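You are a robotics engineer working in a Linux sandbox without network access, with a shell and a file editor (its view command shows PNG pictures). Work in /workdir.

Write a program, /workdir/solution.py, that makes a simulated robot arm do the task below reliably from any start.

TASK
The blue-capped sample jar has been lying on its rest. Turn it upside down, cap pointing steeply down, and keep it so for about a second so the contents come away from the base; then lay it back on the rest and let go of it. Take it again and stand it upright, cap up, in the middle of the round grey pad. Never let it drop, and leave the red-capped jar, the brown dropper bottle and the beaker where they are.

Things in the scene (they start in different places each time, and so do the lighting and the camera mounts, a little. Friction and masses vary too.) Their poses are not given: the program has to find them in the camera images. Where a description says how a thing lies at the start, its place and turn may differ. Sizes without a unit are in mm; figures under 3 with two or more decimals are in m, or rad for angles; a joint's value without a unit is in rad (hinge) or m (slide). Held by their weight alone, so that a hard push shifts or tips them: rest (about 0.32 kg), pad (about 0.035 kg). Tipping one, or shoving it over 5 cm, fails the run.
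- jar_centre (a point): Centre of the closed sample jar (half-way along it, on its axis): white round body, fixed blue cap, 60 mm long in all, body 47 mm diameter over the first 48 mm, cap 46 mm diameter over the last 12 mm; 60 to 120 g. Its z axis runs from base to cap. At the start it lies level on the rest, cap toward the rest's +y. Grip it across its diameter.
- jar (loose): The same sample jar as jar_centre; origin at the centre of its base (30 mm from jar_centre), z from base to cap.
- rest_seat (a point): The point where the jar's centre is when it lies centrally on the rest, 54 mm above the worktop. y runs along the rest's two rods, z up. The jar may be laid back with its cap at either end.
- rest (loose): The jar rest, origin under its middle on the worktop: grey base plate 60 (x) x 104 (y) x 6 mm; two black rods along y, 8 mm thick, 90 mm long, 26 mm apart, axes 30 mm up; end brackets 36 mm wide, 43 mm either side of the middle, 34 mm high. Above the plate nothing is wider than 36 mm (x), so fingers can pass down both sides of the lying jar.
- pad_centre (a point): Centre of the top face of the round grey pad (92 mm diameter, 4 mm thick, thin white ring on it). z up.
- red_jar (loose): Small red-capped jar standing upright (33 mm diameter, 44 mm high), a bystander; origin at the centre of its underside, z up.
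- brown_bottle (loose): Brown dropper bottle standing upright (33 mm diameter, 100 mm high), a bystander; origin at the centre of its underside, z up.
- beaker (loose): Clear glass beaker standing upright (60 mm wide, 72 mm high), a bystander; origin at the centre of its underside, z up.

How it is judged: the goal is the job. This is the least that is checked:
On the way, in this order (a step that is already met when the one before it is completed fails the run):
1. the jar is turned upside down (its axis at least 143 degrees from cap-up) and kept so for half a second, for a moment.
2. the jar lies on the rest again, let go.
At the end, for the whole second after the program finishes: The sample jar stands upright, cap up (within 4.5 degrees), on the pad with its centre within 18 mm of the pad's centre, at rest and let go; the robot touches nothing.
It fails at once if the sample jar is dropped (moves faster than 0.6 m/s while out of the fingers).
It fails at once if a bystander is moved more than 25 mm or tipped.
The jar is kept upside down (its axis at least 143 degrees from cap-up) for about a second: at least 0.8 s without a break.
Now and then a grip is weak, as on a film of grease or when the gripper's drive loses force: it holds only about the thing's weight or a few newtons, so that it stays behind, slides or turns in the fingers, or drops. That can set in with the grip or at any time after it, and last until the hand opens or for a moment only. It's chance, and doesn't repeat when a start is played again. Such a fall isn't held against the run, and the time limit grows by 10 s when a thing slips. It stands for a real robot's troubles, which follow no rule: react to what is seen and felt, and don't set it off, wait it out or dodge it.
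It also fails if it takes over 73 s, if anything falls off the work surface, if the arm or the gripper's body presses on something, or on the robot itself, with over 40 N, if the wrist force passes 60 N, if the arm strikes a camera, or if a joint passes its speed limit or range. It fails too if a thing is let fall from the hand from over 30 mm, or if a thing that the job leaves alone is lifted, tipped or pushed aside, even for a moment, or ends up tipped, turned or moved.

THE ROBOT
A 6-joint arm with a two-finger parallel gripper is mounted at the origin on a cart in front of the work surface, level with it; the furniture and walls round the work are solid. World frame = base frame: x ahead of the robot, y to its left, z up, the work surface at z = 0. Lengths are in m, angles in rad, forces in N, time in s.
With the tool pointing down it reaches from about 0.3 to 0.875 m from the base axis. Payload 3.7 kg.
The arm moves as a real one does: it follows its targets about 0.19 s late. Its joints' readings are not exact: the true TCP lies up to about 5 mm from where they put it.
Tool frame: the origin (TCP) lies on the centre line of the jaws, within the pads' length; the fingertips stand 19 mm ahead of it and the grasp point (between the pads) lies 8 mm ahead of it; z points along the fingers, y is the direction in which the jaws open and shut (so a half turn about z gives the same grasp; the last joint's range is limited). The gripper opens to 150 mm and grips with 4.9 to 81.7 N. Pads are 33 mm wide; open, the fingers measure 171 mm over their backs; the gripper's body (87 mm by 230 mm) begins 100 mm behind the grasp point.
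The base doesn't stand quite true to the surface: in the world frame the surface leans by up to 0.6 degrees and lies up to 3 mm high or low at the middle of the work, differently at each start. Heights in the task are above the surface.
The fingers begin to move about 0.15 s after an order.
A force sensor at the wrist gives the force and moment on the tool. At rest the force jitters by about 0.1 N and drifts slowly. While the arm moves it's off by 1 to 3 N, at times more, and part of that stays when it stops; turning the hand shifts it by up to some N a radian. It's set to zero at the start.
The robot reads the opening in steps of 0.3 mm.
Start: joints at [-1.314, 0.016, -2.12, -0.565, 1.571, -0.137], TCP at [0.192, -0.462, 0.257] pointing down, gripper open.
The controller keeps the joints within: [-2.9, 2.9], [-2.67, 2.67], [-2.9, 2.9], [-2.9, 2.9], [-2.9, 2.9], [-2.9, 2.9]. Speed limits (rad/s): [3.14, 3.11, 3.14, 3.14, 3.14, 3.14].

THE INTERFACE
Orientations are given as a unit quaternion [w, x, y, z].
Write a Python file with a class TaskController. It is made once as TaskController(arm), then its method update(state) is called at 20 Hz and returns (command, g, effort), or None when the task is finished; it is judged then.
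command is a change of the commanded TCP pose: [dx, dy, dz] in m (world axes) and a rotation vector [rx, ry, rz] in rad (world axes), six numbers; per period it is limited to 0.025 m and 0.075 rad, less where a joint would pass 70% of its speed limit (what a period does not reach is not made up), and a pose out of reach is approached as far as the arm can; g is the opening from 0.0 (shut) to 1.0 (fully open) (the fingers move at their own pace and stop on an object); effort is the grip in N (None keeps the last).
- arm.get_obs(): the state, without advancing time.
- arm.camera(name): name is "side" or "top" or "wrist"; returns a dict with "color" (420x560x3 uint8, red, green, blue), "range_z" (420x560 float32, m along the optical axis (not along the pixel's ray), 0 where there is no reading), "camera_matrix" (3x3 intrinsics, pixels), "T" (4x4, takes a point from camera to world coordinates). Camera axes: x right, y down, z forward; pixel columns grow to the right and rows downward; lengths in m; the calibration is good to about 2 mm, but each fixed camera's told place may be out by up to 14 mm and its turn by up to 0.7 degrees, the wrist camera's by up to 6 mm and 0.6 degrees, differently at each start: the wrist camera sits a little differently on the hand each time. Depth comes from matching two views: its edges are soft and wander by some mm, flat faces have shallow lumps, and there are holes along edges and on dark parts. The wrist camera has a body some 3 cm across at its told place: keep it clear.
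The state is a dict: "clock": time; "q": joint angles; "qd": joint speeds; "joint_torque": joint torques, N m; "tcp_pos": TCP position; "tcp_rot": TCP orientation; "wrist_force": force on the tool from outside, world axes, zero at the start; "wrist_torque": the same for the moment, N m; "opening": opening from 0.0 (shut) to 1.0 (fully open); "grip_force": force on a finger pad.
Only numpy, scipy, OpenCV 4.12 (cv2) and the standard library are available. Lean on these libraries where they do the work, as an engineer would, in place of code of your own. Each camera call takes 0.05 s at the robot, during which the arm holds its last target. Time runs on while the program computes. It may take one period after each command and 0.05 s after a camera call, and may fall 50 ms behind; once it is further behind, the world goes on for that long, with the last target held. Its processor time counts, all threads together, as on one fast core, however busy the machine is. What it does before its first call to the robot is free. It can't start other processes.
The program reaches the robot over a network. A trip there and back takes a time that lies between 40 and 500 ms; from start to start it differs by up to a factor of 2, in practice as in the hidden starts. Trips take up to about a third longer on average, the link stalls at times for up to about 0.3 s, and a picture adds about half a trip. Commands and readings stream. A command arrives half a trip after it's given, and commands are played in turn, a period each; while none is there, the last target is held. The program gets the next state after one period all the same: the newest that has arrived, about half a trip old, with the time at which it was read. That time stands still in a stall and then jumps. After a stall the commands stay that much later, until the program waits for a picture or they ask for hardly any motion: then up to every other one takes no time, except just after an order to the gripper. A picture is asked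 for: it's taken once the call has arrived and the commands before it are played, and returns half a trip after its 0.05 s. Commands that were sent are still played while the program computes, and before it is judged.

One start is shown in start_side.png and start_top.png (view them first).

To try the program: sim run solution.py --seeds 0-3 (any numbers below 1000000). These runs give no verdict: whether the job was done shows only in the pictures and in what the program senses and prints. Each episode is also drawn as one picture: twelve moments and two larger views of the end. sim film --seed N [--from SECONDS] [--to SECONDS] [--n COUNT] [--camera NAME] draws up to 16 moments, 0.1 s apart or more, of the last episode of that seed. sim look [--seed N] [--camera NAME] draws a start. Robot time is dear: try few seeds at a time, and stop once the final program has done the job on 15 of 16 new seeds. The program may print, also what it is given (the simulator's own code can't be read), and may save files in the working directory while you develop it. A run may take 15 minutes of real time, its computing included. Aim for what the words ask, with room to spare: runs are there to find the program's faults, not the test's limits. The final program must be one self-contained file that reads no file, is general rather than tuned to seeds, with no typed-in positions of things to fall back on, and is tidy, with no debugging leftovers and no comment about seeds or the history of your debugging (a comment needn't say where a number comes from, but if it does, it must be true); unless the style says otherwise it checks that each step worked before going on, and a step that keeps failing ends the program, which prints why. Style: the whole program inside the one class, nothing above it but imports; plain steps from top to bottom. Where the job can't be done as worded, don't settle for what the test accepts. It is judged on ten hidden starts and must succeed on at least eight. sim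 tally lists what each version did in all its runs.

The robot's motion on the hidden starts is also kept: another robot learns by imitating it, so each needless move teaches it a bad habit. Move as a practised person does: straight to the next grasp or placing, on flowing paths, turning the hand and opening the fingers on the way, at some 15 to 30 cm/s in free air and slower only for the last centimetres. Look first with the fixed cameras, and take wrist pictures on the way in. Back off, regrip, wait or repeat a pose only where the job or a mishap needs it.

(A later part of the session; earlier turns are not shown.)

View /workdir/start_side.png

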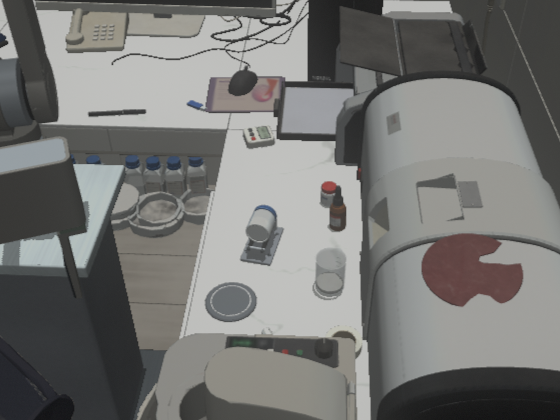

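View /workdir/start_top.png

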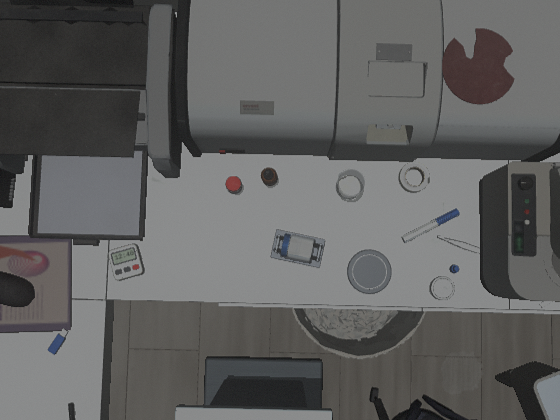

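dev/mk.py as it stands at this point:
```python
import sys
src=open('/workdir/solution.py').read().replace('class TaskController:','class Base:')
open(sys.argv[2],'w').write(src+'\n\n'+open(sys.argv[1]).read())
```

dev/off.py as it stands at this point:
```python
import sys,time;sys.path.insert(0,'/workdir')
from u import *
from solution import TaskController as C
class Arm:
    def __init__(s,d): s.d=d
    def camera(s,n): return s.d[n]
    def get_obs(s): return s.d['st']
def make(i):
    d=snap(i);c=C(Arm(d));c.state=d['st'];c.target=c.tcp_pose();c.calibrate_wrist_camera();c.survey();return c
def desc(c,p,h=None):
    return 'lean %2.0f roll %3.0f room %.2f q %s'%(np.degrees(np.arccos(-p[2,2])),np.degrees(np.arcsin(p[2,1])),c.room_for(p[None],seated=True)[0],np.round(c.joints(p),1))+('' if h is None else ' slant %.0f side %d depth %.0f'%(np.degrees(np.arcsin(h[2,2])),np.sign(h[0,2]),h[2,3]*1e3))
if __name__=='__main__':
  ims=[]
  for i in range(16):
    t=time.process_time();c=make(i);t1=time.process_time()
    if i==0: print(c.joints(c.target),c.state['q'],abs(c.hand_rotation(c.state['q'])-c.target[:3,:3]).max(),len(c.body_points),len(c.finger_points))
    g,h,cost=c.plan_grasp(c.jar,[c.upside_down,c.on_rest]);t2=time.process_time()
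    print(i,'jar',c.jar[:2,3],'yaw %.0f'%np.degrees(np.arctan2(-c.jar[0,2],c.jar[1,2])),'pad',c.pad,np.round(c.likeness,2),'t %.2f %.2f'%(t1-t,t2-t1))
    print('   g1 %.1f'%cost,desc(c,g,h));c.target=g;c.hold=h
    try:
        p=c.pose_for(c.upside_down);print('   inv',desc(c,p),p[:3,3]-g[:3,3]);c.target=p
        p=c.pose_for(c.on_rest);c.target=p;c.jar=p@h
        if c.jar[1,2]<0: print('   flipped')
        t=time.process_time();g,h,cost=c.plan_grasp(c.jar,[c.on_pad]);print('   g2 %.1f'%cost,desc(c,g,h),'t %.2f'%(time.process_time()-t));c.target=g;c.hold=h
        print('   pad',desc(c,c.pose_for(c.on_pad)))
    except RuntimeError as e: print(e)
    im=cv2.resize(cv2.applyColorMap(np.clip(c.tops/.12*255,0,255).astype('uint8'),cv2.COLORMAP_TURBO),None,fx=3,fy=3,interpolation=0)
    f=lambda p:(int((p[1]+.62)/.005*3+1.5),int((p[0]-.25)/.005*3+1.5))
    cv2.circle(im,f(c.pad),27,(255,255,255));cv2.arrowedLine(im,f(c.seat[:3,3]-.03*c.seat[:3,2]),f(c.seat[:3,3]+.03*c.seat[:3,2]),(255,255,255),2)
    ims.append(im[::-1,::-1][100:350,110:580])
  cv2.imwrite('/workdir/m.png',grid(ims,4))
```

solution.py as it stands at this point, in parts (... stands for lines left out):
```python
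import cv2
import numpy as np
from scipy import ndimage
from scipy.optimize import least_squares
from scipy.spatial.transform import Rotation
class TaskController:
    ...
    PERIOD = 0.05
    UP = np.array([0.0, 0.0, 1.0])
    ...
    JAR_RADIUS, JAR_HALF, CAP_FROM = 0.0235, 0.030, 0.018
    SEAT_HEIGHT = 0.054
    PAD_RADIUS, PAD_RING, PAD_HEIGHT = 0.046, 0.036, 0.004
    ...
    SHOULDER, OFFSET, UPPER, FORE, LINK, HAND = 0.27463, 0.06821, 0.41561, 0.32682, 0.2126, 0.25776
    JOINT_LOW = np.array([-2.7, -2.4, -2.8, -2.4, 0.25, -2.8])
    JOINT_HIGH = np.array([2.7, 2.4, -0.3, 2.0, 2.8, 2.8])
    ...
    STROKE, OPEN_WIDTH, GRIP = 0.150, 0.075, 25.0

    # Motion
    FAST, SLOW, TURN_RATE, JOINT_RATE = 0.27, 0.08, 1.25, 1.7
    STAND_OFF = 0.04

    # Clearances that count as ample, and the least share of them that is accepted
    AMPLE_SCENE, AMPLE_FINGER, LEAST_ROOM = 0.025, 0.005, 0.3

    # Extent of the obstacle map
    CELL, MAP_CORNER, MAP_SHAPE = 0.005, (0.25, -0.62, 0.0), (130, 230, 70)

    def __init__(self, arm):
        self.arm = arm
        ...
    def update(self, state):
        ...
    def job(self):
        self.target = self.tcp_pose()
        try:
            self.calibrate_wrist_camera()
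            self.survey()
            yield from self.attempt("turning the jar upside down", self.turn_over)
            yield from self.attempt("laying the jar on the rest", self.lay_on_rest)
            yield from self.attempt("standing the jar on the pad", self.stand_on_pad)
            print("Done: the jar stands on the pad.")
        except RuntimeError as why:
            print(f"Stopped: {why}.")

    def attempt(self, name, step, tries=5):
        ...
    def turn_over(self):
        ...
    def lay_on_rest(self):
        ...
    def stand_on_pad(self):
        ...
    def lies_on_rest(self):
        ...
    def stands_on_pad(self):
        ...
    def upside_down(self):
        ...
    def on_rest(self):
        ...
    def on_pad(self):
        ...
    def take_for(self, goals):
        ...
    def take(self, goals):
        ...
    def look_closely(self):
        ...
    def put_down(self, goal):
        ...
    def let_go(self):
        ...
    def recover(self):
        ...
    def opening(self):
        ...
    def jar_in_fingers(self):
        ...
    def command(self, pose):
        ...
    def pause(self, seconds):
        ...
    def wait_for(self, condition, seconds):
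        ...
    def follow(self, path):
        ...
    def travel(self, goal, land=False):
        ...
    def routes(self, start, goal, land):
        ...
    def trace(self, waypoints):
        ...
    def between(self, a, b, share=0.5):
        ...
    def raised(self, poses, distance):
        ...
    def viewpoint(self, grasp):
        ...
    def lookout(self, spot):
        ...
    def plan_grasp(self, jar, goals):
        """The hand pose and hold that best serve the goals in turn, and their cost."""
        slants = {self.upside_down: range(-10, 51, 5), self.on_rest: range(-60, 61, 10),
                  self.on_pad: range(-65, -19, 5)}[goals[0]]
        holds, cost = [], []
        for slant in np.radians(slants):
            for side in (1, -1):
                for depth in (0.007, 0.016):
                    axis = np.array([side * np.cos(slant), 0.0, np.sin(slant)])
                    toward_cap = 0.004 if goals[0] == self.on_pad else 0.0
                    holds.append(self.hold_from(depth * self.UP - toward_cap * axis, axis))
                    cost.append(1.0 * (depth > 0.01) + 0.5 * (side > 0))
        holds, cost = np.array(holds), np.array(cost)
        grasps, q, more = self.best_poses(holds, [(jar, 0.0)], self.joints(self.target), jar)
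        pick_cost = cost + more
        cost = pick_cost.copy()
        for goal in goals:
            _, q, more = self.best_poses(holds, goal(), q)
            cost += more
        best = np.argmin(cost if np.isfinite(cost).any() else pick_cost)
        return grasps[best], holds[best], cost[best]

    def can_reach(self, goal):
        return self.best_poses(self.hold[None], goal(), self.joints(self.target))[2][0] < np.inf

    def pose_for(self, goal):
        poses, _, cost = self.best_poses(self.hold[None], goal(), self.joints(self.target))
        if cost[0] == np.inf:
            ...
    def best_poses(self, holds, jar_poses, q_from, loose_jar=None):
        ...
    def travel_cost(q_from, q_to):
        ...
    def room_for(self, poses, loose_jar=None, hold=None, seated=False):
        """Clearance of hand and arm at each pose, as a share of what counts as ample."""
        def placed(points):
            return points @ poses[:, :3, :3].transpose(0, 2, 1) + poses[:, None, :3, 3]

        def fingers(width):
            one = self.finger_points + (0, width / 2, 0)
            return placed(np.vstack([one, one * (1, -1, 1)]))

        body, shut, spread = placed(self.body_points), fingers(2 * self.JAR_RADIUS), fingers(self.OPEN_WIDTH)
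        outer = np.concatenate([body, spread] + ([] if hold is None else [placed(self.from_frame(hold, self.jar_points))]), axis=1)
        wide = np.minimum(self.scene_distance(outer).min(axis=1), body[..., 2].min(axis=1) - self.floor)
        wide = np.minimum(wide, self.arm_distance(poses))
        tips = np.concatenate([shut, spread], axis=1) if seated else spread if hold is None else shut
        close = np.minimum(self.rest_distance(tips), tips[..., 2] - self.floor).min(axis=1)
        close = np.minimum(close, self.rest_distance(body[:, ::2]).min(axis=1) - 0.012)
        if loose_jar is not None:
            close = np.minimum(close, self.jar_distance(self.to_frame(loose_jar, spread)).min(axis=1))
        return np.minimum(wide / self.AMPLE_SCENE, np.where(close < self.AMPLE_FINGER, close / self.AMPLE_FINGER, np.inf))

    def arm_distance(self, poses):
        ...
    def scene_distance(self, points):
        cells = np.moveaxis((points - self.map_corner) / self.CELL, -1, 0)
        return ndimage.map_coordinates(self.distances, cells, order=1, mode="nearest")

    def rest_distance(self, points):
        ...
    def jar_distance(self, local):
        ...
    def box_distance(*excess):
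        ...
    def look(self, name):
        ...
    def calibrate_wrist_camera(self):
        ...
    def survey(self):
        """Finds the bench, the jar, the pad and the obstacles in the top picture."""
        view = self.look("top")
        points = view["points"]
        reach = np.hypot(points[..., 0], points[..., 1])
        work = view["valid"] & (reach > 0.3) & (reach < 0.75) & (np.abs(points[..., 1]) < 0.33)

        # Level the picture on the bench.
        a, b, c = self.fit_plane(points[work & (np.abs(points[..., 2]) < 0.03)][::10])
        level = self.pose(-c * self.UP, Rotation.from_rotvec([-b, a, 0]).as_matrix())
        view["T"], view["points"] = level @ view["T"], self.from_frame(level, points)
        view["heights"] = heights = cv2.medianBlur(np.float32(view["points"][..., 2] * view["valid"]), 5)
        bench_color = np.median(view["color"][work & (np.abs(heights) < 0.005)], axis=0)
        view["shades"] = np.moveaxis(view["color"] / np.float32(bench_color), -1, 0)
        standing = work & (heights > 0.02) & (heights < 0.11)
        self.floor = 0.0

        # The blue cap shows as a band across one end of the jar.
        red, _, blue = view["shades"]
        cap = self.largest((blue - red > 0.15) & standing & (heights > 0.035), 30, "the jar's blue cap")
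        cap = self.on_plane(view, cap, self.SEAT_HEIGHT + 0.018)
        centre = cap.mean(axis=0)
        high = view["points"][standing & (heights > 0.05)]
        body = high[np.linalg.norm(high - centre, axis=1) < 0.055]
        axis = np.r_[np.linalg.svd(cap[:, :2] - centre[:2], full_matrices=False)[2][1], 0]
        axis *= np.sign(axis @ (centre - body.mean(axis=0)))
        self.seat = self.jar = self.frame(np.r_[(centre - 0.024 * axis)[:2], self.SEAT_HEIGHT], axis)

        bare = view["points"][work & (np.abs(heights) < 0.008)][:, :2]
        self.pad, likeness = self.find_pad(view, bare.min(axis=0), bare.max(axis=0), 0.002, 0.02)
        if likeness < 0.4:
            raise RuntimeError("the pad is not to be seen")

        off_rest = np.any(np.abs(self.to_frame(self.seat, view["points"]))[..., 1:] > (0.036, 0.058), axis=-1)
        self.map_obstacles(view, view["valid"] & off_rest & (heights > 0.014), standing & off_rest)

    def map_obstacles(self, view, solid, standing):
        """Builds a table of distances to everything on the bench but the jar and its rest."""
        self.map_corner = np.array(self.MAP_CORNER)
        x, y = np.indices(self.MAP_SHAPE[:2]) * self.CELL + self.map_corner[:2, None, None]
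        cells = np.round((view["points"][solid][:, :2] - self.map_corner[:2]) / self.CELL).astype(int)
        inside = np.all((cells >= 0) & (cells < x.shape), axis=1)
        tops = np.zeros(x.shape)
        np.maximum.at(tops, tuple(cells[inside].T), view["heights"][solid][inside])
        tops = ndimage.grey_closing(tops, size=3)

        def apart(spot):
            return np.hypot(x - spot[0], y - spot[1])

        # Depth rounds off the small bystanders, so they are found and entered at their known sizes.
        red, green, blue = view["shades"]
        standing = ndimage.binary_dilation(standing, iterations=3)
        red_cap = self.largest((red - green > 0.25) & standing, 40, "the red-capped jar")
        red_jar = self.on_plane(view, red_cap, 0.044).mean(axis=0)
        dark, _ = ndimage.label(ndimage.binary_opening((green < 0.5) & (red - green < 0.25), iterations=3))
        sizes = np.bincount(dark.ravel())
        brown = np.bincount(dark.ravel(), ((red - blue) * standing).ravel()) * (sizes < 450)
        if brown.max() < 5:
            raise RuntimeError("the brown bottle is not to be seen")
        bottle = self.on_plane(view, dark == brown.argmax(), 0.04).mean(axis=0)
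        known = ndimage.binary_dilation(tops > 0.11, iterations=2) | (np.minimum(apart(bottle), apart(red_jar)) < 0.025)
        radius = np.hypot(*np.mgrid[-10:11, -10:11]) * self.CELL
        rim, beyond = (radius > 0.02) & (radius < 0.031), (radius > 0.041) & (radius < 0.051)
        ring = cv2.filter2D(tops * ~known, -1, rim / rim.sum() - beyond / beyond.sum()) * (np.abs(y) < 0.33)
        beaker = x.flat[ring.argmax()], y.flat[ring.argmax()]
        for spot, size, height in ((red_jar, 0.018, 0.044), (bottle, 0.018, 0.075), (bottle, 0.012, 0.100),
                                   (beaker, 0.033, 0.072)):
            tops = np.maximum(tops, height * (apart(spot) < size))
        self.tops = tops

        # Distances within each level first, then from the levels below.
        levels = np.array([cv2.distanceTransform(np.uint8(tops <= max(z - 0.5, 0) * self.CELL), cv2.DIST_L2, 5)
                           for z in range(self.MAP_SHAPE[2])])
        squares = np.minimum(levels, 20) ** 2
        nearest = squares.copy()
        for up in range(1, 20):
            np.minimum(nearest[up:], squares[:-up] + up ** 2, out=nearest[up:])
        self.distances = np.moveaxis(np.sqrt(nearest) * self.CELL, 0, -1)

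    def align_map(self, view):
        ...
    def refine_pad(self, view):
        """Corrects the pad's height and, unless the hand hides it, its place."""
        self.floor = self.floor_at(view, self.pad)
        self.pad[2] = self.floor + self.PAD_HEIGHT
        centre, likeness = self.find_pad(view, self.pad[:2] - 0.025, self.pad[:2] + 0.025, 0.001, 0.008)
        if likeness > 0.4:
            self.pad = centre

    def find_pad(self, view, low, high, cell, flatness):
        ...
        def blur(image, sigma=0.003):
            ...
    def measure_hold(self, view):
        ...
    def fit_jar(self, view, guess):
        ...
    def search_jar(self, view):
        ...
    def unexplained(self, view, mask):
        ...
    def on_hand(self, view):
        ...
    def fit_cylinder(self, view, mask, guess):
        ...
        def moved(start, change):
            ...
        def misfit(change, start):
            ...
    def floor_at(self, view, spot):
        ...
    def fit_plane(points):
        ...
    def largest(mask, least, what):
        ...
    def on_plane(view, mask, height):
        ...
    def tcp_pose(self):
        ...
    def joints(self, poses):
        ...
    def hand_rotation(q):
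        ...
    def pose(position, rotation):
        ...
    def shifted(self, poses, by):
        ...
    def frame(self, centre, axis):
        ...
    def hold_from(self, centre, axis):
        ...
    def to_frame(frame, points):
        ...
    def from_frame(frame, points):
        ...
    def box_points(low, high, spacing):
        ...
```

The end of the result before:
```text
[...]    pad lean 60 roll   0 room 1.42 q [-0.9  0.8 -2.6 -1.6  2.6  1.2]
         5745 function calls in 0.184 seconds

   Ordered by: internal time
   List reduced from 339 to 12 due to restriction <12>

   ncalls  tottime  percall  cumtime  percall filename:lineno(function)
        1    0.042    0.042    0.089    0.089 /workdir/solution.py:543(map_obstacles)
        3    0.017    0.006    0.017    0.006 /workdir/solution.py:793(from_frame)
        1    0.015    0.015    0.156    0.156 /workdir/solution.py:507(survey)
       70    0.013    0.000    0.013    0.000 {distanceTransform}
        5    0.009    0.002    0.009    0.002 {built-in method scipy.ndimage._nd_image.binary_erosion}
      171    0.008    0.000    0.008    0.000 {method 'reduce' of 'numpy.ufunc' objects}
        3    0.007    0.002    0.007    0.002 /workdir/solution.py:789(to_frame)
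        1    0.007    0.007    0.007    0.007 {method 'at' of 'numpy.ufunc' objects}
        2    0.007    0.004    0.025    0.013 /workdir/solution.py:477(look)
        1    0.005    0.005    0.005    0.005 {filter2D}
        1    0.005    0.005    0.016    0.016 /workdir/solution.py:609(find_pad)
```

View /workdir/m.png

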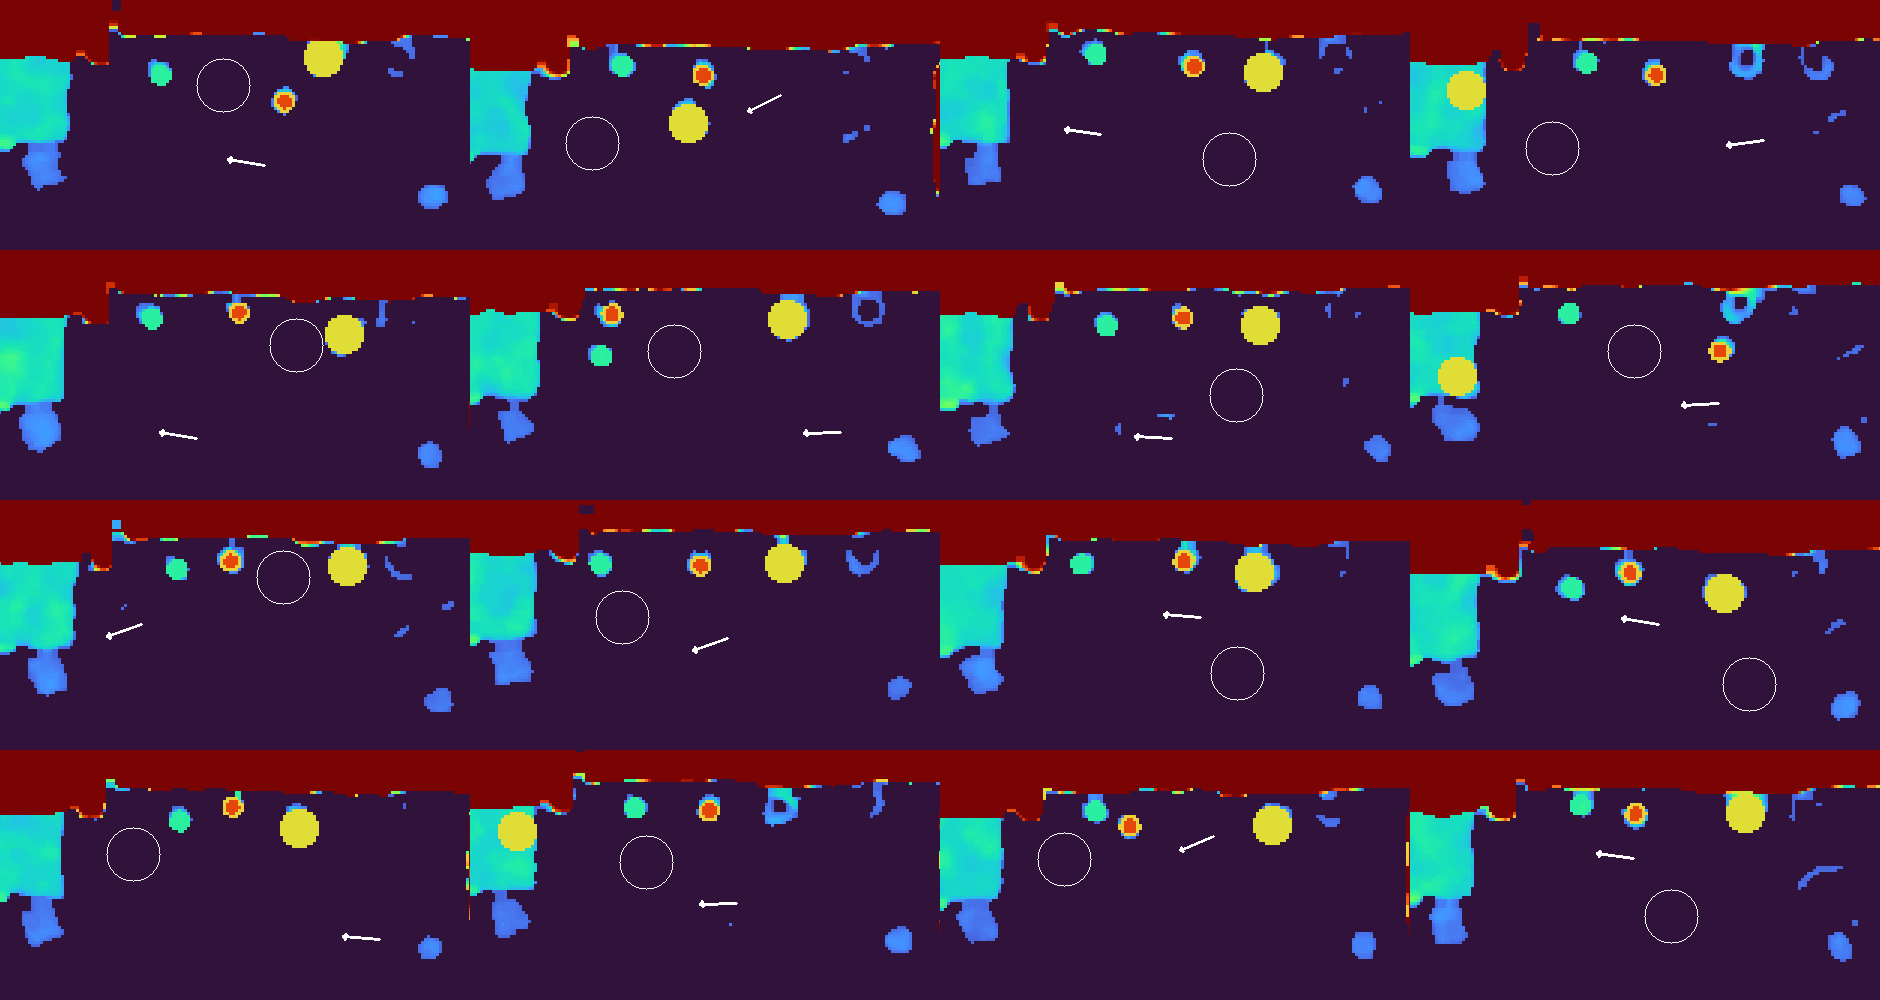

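```bash
cd /workdir; cat > dev/ed.py <<'E'
class Ed:
    def __init__(e): e.s=open('/workdir/solution.py').read()
    def between(e,a,b,new):
        i=e.s.index(a);j=e.s.index(b,i);e.s=e.s[:i]+new+e.s[j:]
    def rep(e,a,b):
        assert e.s.count(a)==1,(a,e.s.count(a));e.s=e.s.replace(a,b)
    def save(e): open('/workdir/solution.py','w').write(e.s)
E
cat > dev/p2.py <<'E'
from ed import *
e=Ed()
e.between('        rim, beyond =','        beaker = x.flat','''        inner, rim, outer = (cv2.filter2D(tops * ~known, -1, band / band.sum()) for band in
                             (radius < 0.011, np.abs(radius - 0.026) < 0.006, np.abs(radius - 0.046) < 0.005))
        ring = (rim - 0.5 * inner - 1.5 * outer) * (np.abs(y) < 0.33)
''')
e.rep('''        view["heights"] = heights = cv2.medianBlur(np.float32(view["points"][..., 2] * view["valid"]), 5)
''','''        heights = np.float32(np.where(view["valid"], view["points"][..., 2], -1))
        heights = np.where(view["valid"], heights, cv2.dilate(heights, np.ones((3, 3))))
        view["heights"] = heights = cv2.medianBlur(heights, 5)
''')
e.rep("(heights > 0.014)","(heights > 0.012)")
e.rep("likeness < 0.4","likeness < 0.25")
e.rep("likeness > 0.4","likeness > 0.3")
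e.rep("0.025, 0.005, 0.3","0.025, 0.003, 0.3")
e.rep("(0.007, 0.016)","(0.007, 0.013)")
e.rep("            self.survey()\n","            self.survey()\n            self.weigh_regrips()\n")
e.rep("    def can_reach",'''    def weigh_regrips(self):
        """Works out how awkward the second grip would be with the cap laid back at either end."""
        costs = np.minimum([self.plan_grasp(jar, [self.on_pad])[2] for jar, _ in self.on_rest()], 50.0)
        self.regrip_costs = costs - costs.min()

    def can_reach''')
e.rep("body[..., 2].min(axis=1) - self.floor)","body[..., 2].min(axis=1) - self.floor - 0.015)")
e.rep("        self.tops = tops\n","        self.tops = tops; self.ring=ring.max(), np.where(apart(beaker)>.05,ring,0).max()\n")
e.save()
E
python3 dev/p2.py; sed -i "s/c.survey();/c.survey();c.weigh_regrips();/; s/np.round(c.likeness,2)/np.round(c.ring,3),c.regrip_costs/" dev/off.py;  export OMP_NUM_THREADS=1 OPENBLAS_NUM_THREADS=1; python3 dev/off.py
cat > dev/log_tail.py <<'E'
import pickle,time,sys
class TaskController(Base):
    def __init__(s,arm):
        super().__init__(arm); s.rec={'views':[],'log':[]}; s.name=None
    def say(s,*a):
        with np.printoptions(precision=1,suppress=True): print('%5.1f'%s.state['clock'],*a)
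    def update(s,st):
        try: r=super().update(st)
        except Exception:
            s.dump(); raise
        s.rec['log'].append((st,s.target,s.width))
        if r is None: s.dump()
        return r
    def dump(s):
        s.rec['tops']=getattr(s,'tops',None); s.rec['corner']=s.map_corner
        pickle.dump(s.rec,open('/workdir/dev/data/run_%s.pkl'%s.name,'wb'))
    def look(s,n):
        v=super().look(n)
        if s.name is None: s.name=int(v['color'].sum())%100000; print('run',s.name)
        s.rec['views'].append(dict({k:v[k] for k in('color','range_z','T','camera_matrix')},name=n,st=s.state,attrs={k:np.copy(x) for k,x in vars(s).items() if k in('jar','seat','pad','floor','mount','mount_fix','target','map_corner') or (k=='hold' and x is not None)}))
        return v
    def align_map(s,v):
        a=s.seat; super().align_map(v); s.say('align',(s.seat[:3,3]-a[:3,3])*1e3,'yaw %.1f'%np.degrees(np.cross(a[:3,2],s.seat[:3,2])[2]),'seat',s.seat[:3,3]*1e3,'fit %.2f'%s.fit_error)
    def measure_hold(s,v):
        f=lambda h:np.r_[h[[0,2],3]*1e3,np.degrees(np.arcsin(h[2,2]))]
        a=f(s.hold); super().measure_hold(v); s.say('hold',a,'->',f(s.hold),'fit %.2f'%s.fit_error,'tilt %.0f'%np.degrees(np.arccos((s.target@s.hold)[2,2])))
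    def refine_pad(s,v):
        a=s.pad.copy(); super().refine_pad(v); s.say('pad',(s.pad-a)*1e3,'like %.2f'%s.likeness[0])
    def lies_on_rest(s):
        s.say('rest?',s.to_frame(s.seat,s.jar[:3,3])*1e3,np.degrees(np.arcsin(s.seat[:3,:3].T@s.jar[:3,2])),'fit %.2f'%s.fit_error); return super().lies_on_rest()
    def stands_on_pad(s):
        if s.jar[2,2]>.5: s.say('pad?',(s.jar[:3,3]-s.pad)*1e3,'tilt %.1f'%np.degrees(np.arccos(s.jar[2,2])),'fit %.2f'%s.fit_error)
        return super().stands_on_pad()
    def follow(s,path):
        s.say('  move %.1fs room %.2f lean %.0f roll %.0f'%(len(path)*.05,s.room_for(path,s.jar if s.hold is None else None,s.hold).min(),np.degrees(np.arccos(-path[-1][2,2])),np.degrees(np.arcsin(path[-1][2,1]))))
        yield from super().follow(path)
    def let_go(s):
        s.say('let go F',s.state['wrist_force'],'grip %.1f open %.1f'%(s.state['grip_force'],s.opening()*1e3))
        yield from super().let_go()
E
python3 dev/mk.py dev/log_tail.py dev/t.py; sim run dev/t.py --seeds 3
```

```text
[-1.3138  0.0162 -2.1205 -0.5643  1.5708 -0.1368] [-1.3138  0.0162 -2.1205 -0.5643  1.5708 -0.1368] 6.87817858224804e-16 321 54
0 jar [ 0.4603 -0.0664] yaw -10 pad [ 0.5886 -0.028   0.004 ] [0.013 0.008] [0.4717 0.    ] t 0.53 0.05
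   g1 4.6 lean 35 roll   0 room 1.19 q [-0.6  0.5 -2.4 -1.   2.1  1.1] slant 35 side -1 depth 7
   inv lean 45 roll  -1 room 2.08 q [ 0.1  0.5 -2.4 -1.1  0.8  1.9] [0.0011 0.0089 0.0492]
   g2 4.0 lean 60 roll   0 room 2.02 q [ 0.2  0.6 -2.2 -0.7  0.6  2.2] slant -60 side -1 depth 10 t 0.11
   pad lean 30 roll   0 room 0.84 q [-0.4  0.9 -2.3 -1.8  2.   2. ]
1 jar [ 0.5586 -0.1472] yaw 27 pad [0.4913 0.14   0.004 ] [0.017 0.009] [0.     9.4723] t 0.33 0.15
   g1 9.6 lean 27 roll -25 room 1.06 q [-0.6  0.7 -2.3 -1.4  2.   0.5] slant 10 side -1 depth 13
   inv lean 70 roll   3 room 1.10 q [ 0.1  1.1 -2.3 -2.1  0.4  1.2] [-0.0282  0.0165  0.0528]
   g2 2.8 lean 40 roll  -5 room 1.00 q [-0.1  1.1 -2.3 -2.4  1.1  0.9] slant -40 side -1 depth 10 t 0.06
   pad lean 50 roll   0 room 0.95 q [-0.3  0.8 -2.5 -1.6  2.4  1.4]
2 jar [0.5104 0.1057] yaw -7 pad [ 0.4638 -0.1379  0.004 ] [0.024 0.009] [1.8166 0.    ] t 0.32 0.07
   g1 5.7 lean 30 roll   5 room 2.01 q [-0.2  0.6 -2.3 -1.2  2.1  1.5] slant 30 side -1 depth 7
   inv lean 51 roll  -4 room 1.63 q [ 0.5  0.6 -2.3 -1.1  0.7  1.9] [-0.0017  0.0087  0.0484]
   flipped
   g2 2.7 lean 40 roll  -0 room 2.08 q [-0.3  0.6 -2.4 -1.4  2.3 -1.8] slant -40 side -1 depth 10 t 0.05
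   pad lean 50 roll   0 room 1.28 q [-0.   0.8 -2.4 -1.6  0.7 -1.4]
3 jar [ 0.4923 -0.2147] yaw 9 pad [0.484  0.1061 0.004 ] [0.015 0.007] [0.     0.3568] t 0.38 0.10
   g1 4.1 lean 35 roll   0 room 1.30 q [-0.7  0.6 -1.9 -0.4  1.9  0.6] slant 35 side -1 depth 7
   inv lean 46 roll   3 room 1.39 q [-0.2  0.6 -2.3 -1.3  0.8  1.5] [0.0005 0.0088 0.0492]
   g2 3.1 lean 40 roll   5 room 1.04 q [-0.2  0.9 -2.4 -2.   0.9  1.1] slant -40 side -1 depth 10 t 0.06
   pad lean 50 roll   0 room 1.55 q [-0.4  0.9 -2.6 -1.7  2.4  1.4]
4 jar [0.4217 0.0471] yaw -9 pad [ 0.5709 -0.15    0.004 ] [0.021 0.006] [0.4913 0.    ] t 0.50 0.05
   g1 4.9 lean 40 roll   0 room 2.08 q [-0.5  0.5 -2.6 -1.3  2.2  1.2] slant 40 side -1 depth 7
   inv lean 41 roll  -3 room 2.08 q [ 0.4  0.4 -2.6 -1.3  0.9  1.8] [-0.0004  0.0089  0.05  ]
   g2 5.5 lean 55 roll   0 room 1.55 q [ 0.4  0.5 -2.2 -0.5  0.8 -0.8] slant -55 side 1 depth 10 t 0.15
   pad lean 35 roll   0 room 0.72 q [-0.2  1.1 -2.3 -2.3  1.2  0.6]
5 jar [ 0.4258 -0.243 ] yaw 1 pad [0.5621 0.0039 0.004 ] [0.027 0.01 ] [0.     2.6882] t 0.41 0.10
   g1 4.3 lean 25 roll   0 room 1.26 q [-0.8  0.5 -2.1 -0.7  1.9  0.7] slant 25 side -1 depth 7
   inv lean 55 roll   3 room 2.08 q [-0.2  0.7 -2.4 -1.4  0.6  1.7] [0.0016 0.0085 0.0476]
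   g2 3.0 lean 45 roll   5 room 2.08 q [-0.3  1.  -2.5 -2.2  0.8  1.2] slant -45 side -1 depth 10 t 0.07
   pad lean 45 roll   0 room 1.22 q [-0.5  1.  -2.4 -2.   2.3  1.8]
6 jar [ 0.419  -0.0118] yaw -4 pad [ 0.4881 -0.15    0.004 ] [0.017 0.007] [0.     0.4529] t 0.37 0.10
   g1 5.6 lean 46 roll -10 room 0.82 q [-0.6  0.5 -2.6 -1.1  2.3  0.8] slant 45 side -1 depth 7
   inv lean 35 roll  -1 room 2.08 q [ 0.2  0.4 -2.6 -1.4  1.   1.7] [0.0007 0.0089 0.0508]
   g2 3.3 lean 40 roll  -0 room 0.93 q [ 0.2  0.5 -2.5 -1.3  0.9  1.9] slant -40 side -1 depth 10 t 0.06
   pad lean 50 roll   0 room 1.36 q [-0.9  0.8 -2.5 -1.5  2.4  1.3]
7 jar [ 0.4731 -0.1401] yaw 3 pad [ 0.56   -0.0301  0.004 ] [0.011 0.005] [0.     0.1475] t 0.41 0.05
   g1 4.2 lean 30 roll   0 room 0.91 q [-0.6  0.5 -2.2 -0.7  2.   0.8] slant 30 side -1 depth 7
   inv lean 50 roll   1 room 1.39 q [-0.   0.6 -2.4 -1.3  0.7  1.7] [0.0004 0.0088 0.0484]
   g2 3.0 lean 50 roll   5 room 1.13 q [-0.   0.8 -2.4 -1.7  0.7  1.5] slant -50 side -1 depth 10 t 0.08
   pad lean 40 roll   0 room 1.02 q [-0.5  0.7 -2.3 -1.3  2.3  1.4]
8 jar [0.5129 0.1373] yaw 19 pad [ 0.6016 -0.128   0.004 ] [0.019 0.007] [0.     1.8733] t 0.65 0.11
   g1 4.4 lean 30 roll  -5 room 0.96 q [-0.1  0.6 -2.3 -1.1  2.1  1.1] slant 30 side -1 depth 7
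   inv lean 50 roll  -1 room 1.66 q [ 0.5  0.6 -2.3 -1.3  0.7  1.7] [-0.003   0.0083  0.0485]
   g2 3.6 lean 55 roll  -5 room 0.91 q [ 0.5  0.8 -2.2 -1.2  0.6  1.9] slant -55 side -1 depth 10 t 0.13
   pad lean 35 roll   0 room 0.91 q [-0.4  1.1 -2.3 -2.4  1.9  2.7]
9 jar [ 0.4902 -0.0562] yaw 20 pad [0.5371 0.09   0.004 ] [0.021 0.011] [0.0369 0.    ] t 0.38 0.06
   g1 4.1 lean 35 roll   0 room 1.24 q [-0.5  0.5 -2.  -0.5  2.   0.7] slant 35 side -1 depth 7
   inv lean 46 roll   3 room 2.08 q [ 0.1  0.5 -2.3 -1.1  0.8  1.7] [-0.0011  0.0088  0.0492]
   g2 3.2 lean 45 roll   5 room 2.08 q [ 0.1  0.9 -2.5 -2.   0.8  1.3] slant -45 side -1 depth 10 t 0.05
   pad lean 45 roll   0 room 1.34 q [-0.3  1.1 -2.5 -2.3  2.3  2. ]
10 jar [ 0.5378 -0.0603] yaw -5 pad [ 0.4419 -0.152   0.004 ] [0.026 0.007] [0.7469 0.    ] t 0.33 0.08
   g1 5.2 lean 30 roll  -5 room 0.91 q [-0.5  0.6 -2.3 -1.1  2.1  1.1] slant 30 side -1 depth 7
   inv lean 50 roll  -2 room 0.99 q [ 0.1  0.7 -2.3 -1.3  0.7  1.7] [0.0003 0.0088 0.0484]
   g2 3.7 lean 31 roll -10 room 0.90 q [ 0.   0.7 -2.3 -1.6  1.   1.7] slant -30 side -1 depth 9 t 0.07
   pad lean 60 roll   0 room 0.96 q [-1.   1.2 -2.7 -2.2  2.6  1.5]
11 jar [ 0.5277 -0.0399] yaw -9 pad [ 0.4236 -0.222   0.004 ] [0.023 0.007] [2.4102 0.    ] t 0.41 0.17
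   g1 8.1 lean 25 roll   0 room 0.66 q [-0.4  0.5 -2.3 -1.1  2.   1.3] slant 25 side -1 depth 7
   inv lean 55 roll  -2 room 0.91 q [ 0.2  0.7 -2.3 -1.2  0.6  1.8] [-0.0002  0.0086  0.0476]
   flipped
   g2 3.8 lean 46 roll  10 room 0.76 q [-0.6  0.6 -2.3 -1.1  2.3 -2.2] slant -45 side -1 depth 10 t 0.08
   pad lean 45 roll   0 room 0.97 q [-0.2  0.8 -2.4 -1.5  0.8 -1.4]
12 jar [ 0.4176 -0.259 ] yaw -4 pad [0.5569 0.122  0.004 ] [0.02  0.004] [0.     4.7371] t 0.39 0.09
   g1 4.6 lean 20 roll   0 room 1.13 q [-0.8  0.5 -2.2 -0.9  1.8  0.8] slant 20 side -1 depth 7
   inv lean 60 roll   2 room 2.08 q [-0.2  0.7 -2.4 -1.5  0.5  1.6] [0.0018 0.0082 0.0469]
   g2 2.9 lean 45 roll   5 room 1.81 q [-0.3  0.9 -2.5 -2.   0.8  1.2] slant -45 side -1 depth 10 t 0.05
   pad lean 45 roll   0 room 0.99 q [-0.2  1.1 -2.4 -2.2  2.3  2. ]
13 jar [ 0.4733 -0.0702] yaw 1 pad [0.5437 0.0501 0.004 ] [0.015 0.008] [0.     0.0286] t 0.33 0.05
   g1 4.0 lean 35 roll   0 room 1.04 q [-0.6  0.5 -2.3 -0.8  2.1  0.9] slant 35 side -1 depth 7
   inv lean 45 roll   1 room 2.08 q [ 0.1  0.5 -2.3 -1.1  0.8  1.8] [0.0005 0.0089 0.0492]
   g2 2.9 lean 45 roll   0 room 1.29 q [ 0.1  0.7 -2.4 -1.5  0.8  1.7] slant -45 side -1 depth 10 t 0.05
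   pad lean 45 roll   0 room 1.05 q [-0.4  1.  -2.5 -2.   2.3  1.8]
14 jar [ 0.5754 -0.0844] yaw 23 pad [0.5475 0.136  0.004 ] [0.021 0.007] [0.     8.7208] t 0.41 0.18
   g1 9.6 lean 27 roll -25 room 1.13 q [-0.5  0.7 -2.3 -1.6  2.   0.7] slant 10 side -1 depth 13
   inv lean 70 roll   1 room 1.17 q [ 0.2  1.  -2.3 -2.   0.4  1.3] [-0.0291  0.016   0.0528]
   g2 3.8 lean 41 roll -10 room 0.91 q [-0.   1.1 -2.3 -2.3  1.   1.1] slant -40 side -1 depth 10 t 0.13
   pad lean 50 roll   0 room 1.15 q [ 0.5  1.1 -2.3 -2.   0.7 -1.9]
15 jar [0.5535 0.002 ] yaw -10 pad [ 0.4545 -0.0901  0.004 ] [0.015 0.007] [1.5429 0.    ] t 0.47 0.23
   g1 11.6 lean 30 roll  -5 room 0.50 q [-0.4  0.6 -2.3 -1.3  2.1  1.3] slant 30 side -1 depth 13
   inv lean 51 roll  -4 room 1.16 q [ 0.3  0.7 -2.3 -1.5  0.7  1.6] [-0.001   0.0158  0.047 ]
   flipped
   g2 6.1 lean 40 roll  -0 room 0.48 q [-0.4  0.6 -2.2 -1.1  2.2 -1.9] slant -40 side -1 depth 10 t 0.10
   pad lean 50 roll   0 room 1.31 q [ 0.1  0.7 -2.4 -1.2  0.7 -1.2]
seed 3: stopped at 0.53 s: the program stopped with an error, or used up its computing time (0.53 s, 0.11 s of it while the program computed)
  peaks (forces smoothed over 0.04 s; joint_speed as a share of its limit): {'wrist_N': 0.02, 'joint_speed': 0.0}
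  printed:
    /workdir/dev/t.py:843: RuntimeWarning: invalid value encountered in arcsin
      s.say('rest?',s.to_frame(s.seat,s.jar[:3,3])*1e3,np.degrees(np.arcsin(s.seat[:3,:3].T@s.jar[:3,2])),'fit %.2f'%s.fit_error); return super().lies_on_rest()
    Traceback (most recent call last):
      File "/workdir/dev/t.py", line 821, in update
        try: r=super().update(st)
               ~~~~~~~~~~~~~~^^^^
      File "/workdir/dev/t.py", line 70, in update
        return next(self.script, None)
      File "/workdir/dev/t.py", line 80, in job
        yield from self.attempt("turning the jar upside down", self.turn_over)
      File "/workdir/dev/t.py", line 93, in attempt
        yield from step()
      File "/workdir/dev/t.py", line 100, in turn_over
        yield from self.take_for([self.upside_down, self.on_rest])
      File "/workdir/dev/t.py", line 159, in take_for
        elif not self.lies_on_rest() and self.plan_grasp(self.jar, goals)[2] == np.inf:
                 ~~~~~~~~~~~~~~~~~^^
      File "/workdir/dev/t.py", line 843, in lies_on_rest
        s.say('rest?',s.to_frame(s.seat,s.jar[:3,3])*1e3,np.degrees(np.arcsin(s.seat[:3,:3].T@s.jar[:3,2])),'fit %.2f'%s.fit_error); return super().lies_on_rest()
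                                                                                                                       ^^^^^^^^^^^
    AttributeError: 'TaskController' object has no attribute 'fit_error'
    run 73587
1 run
```

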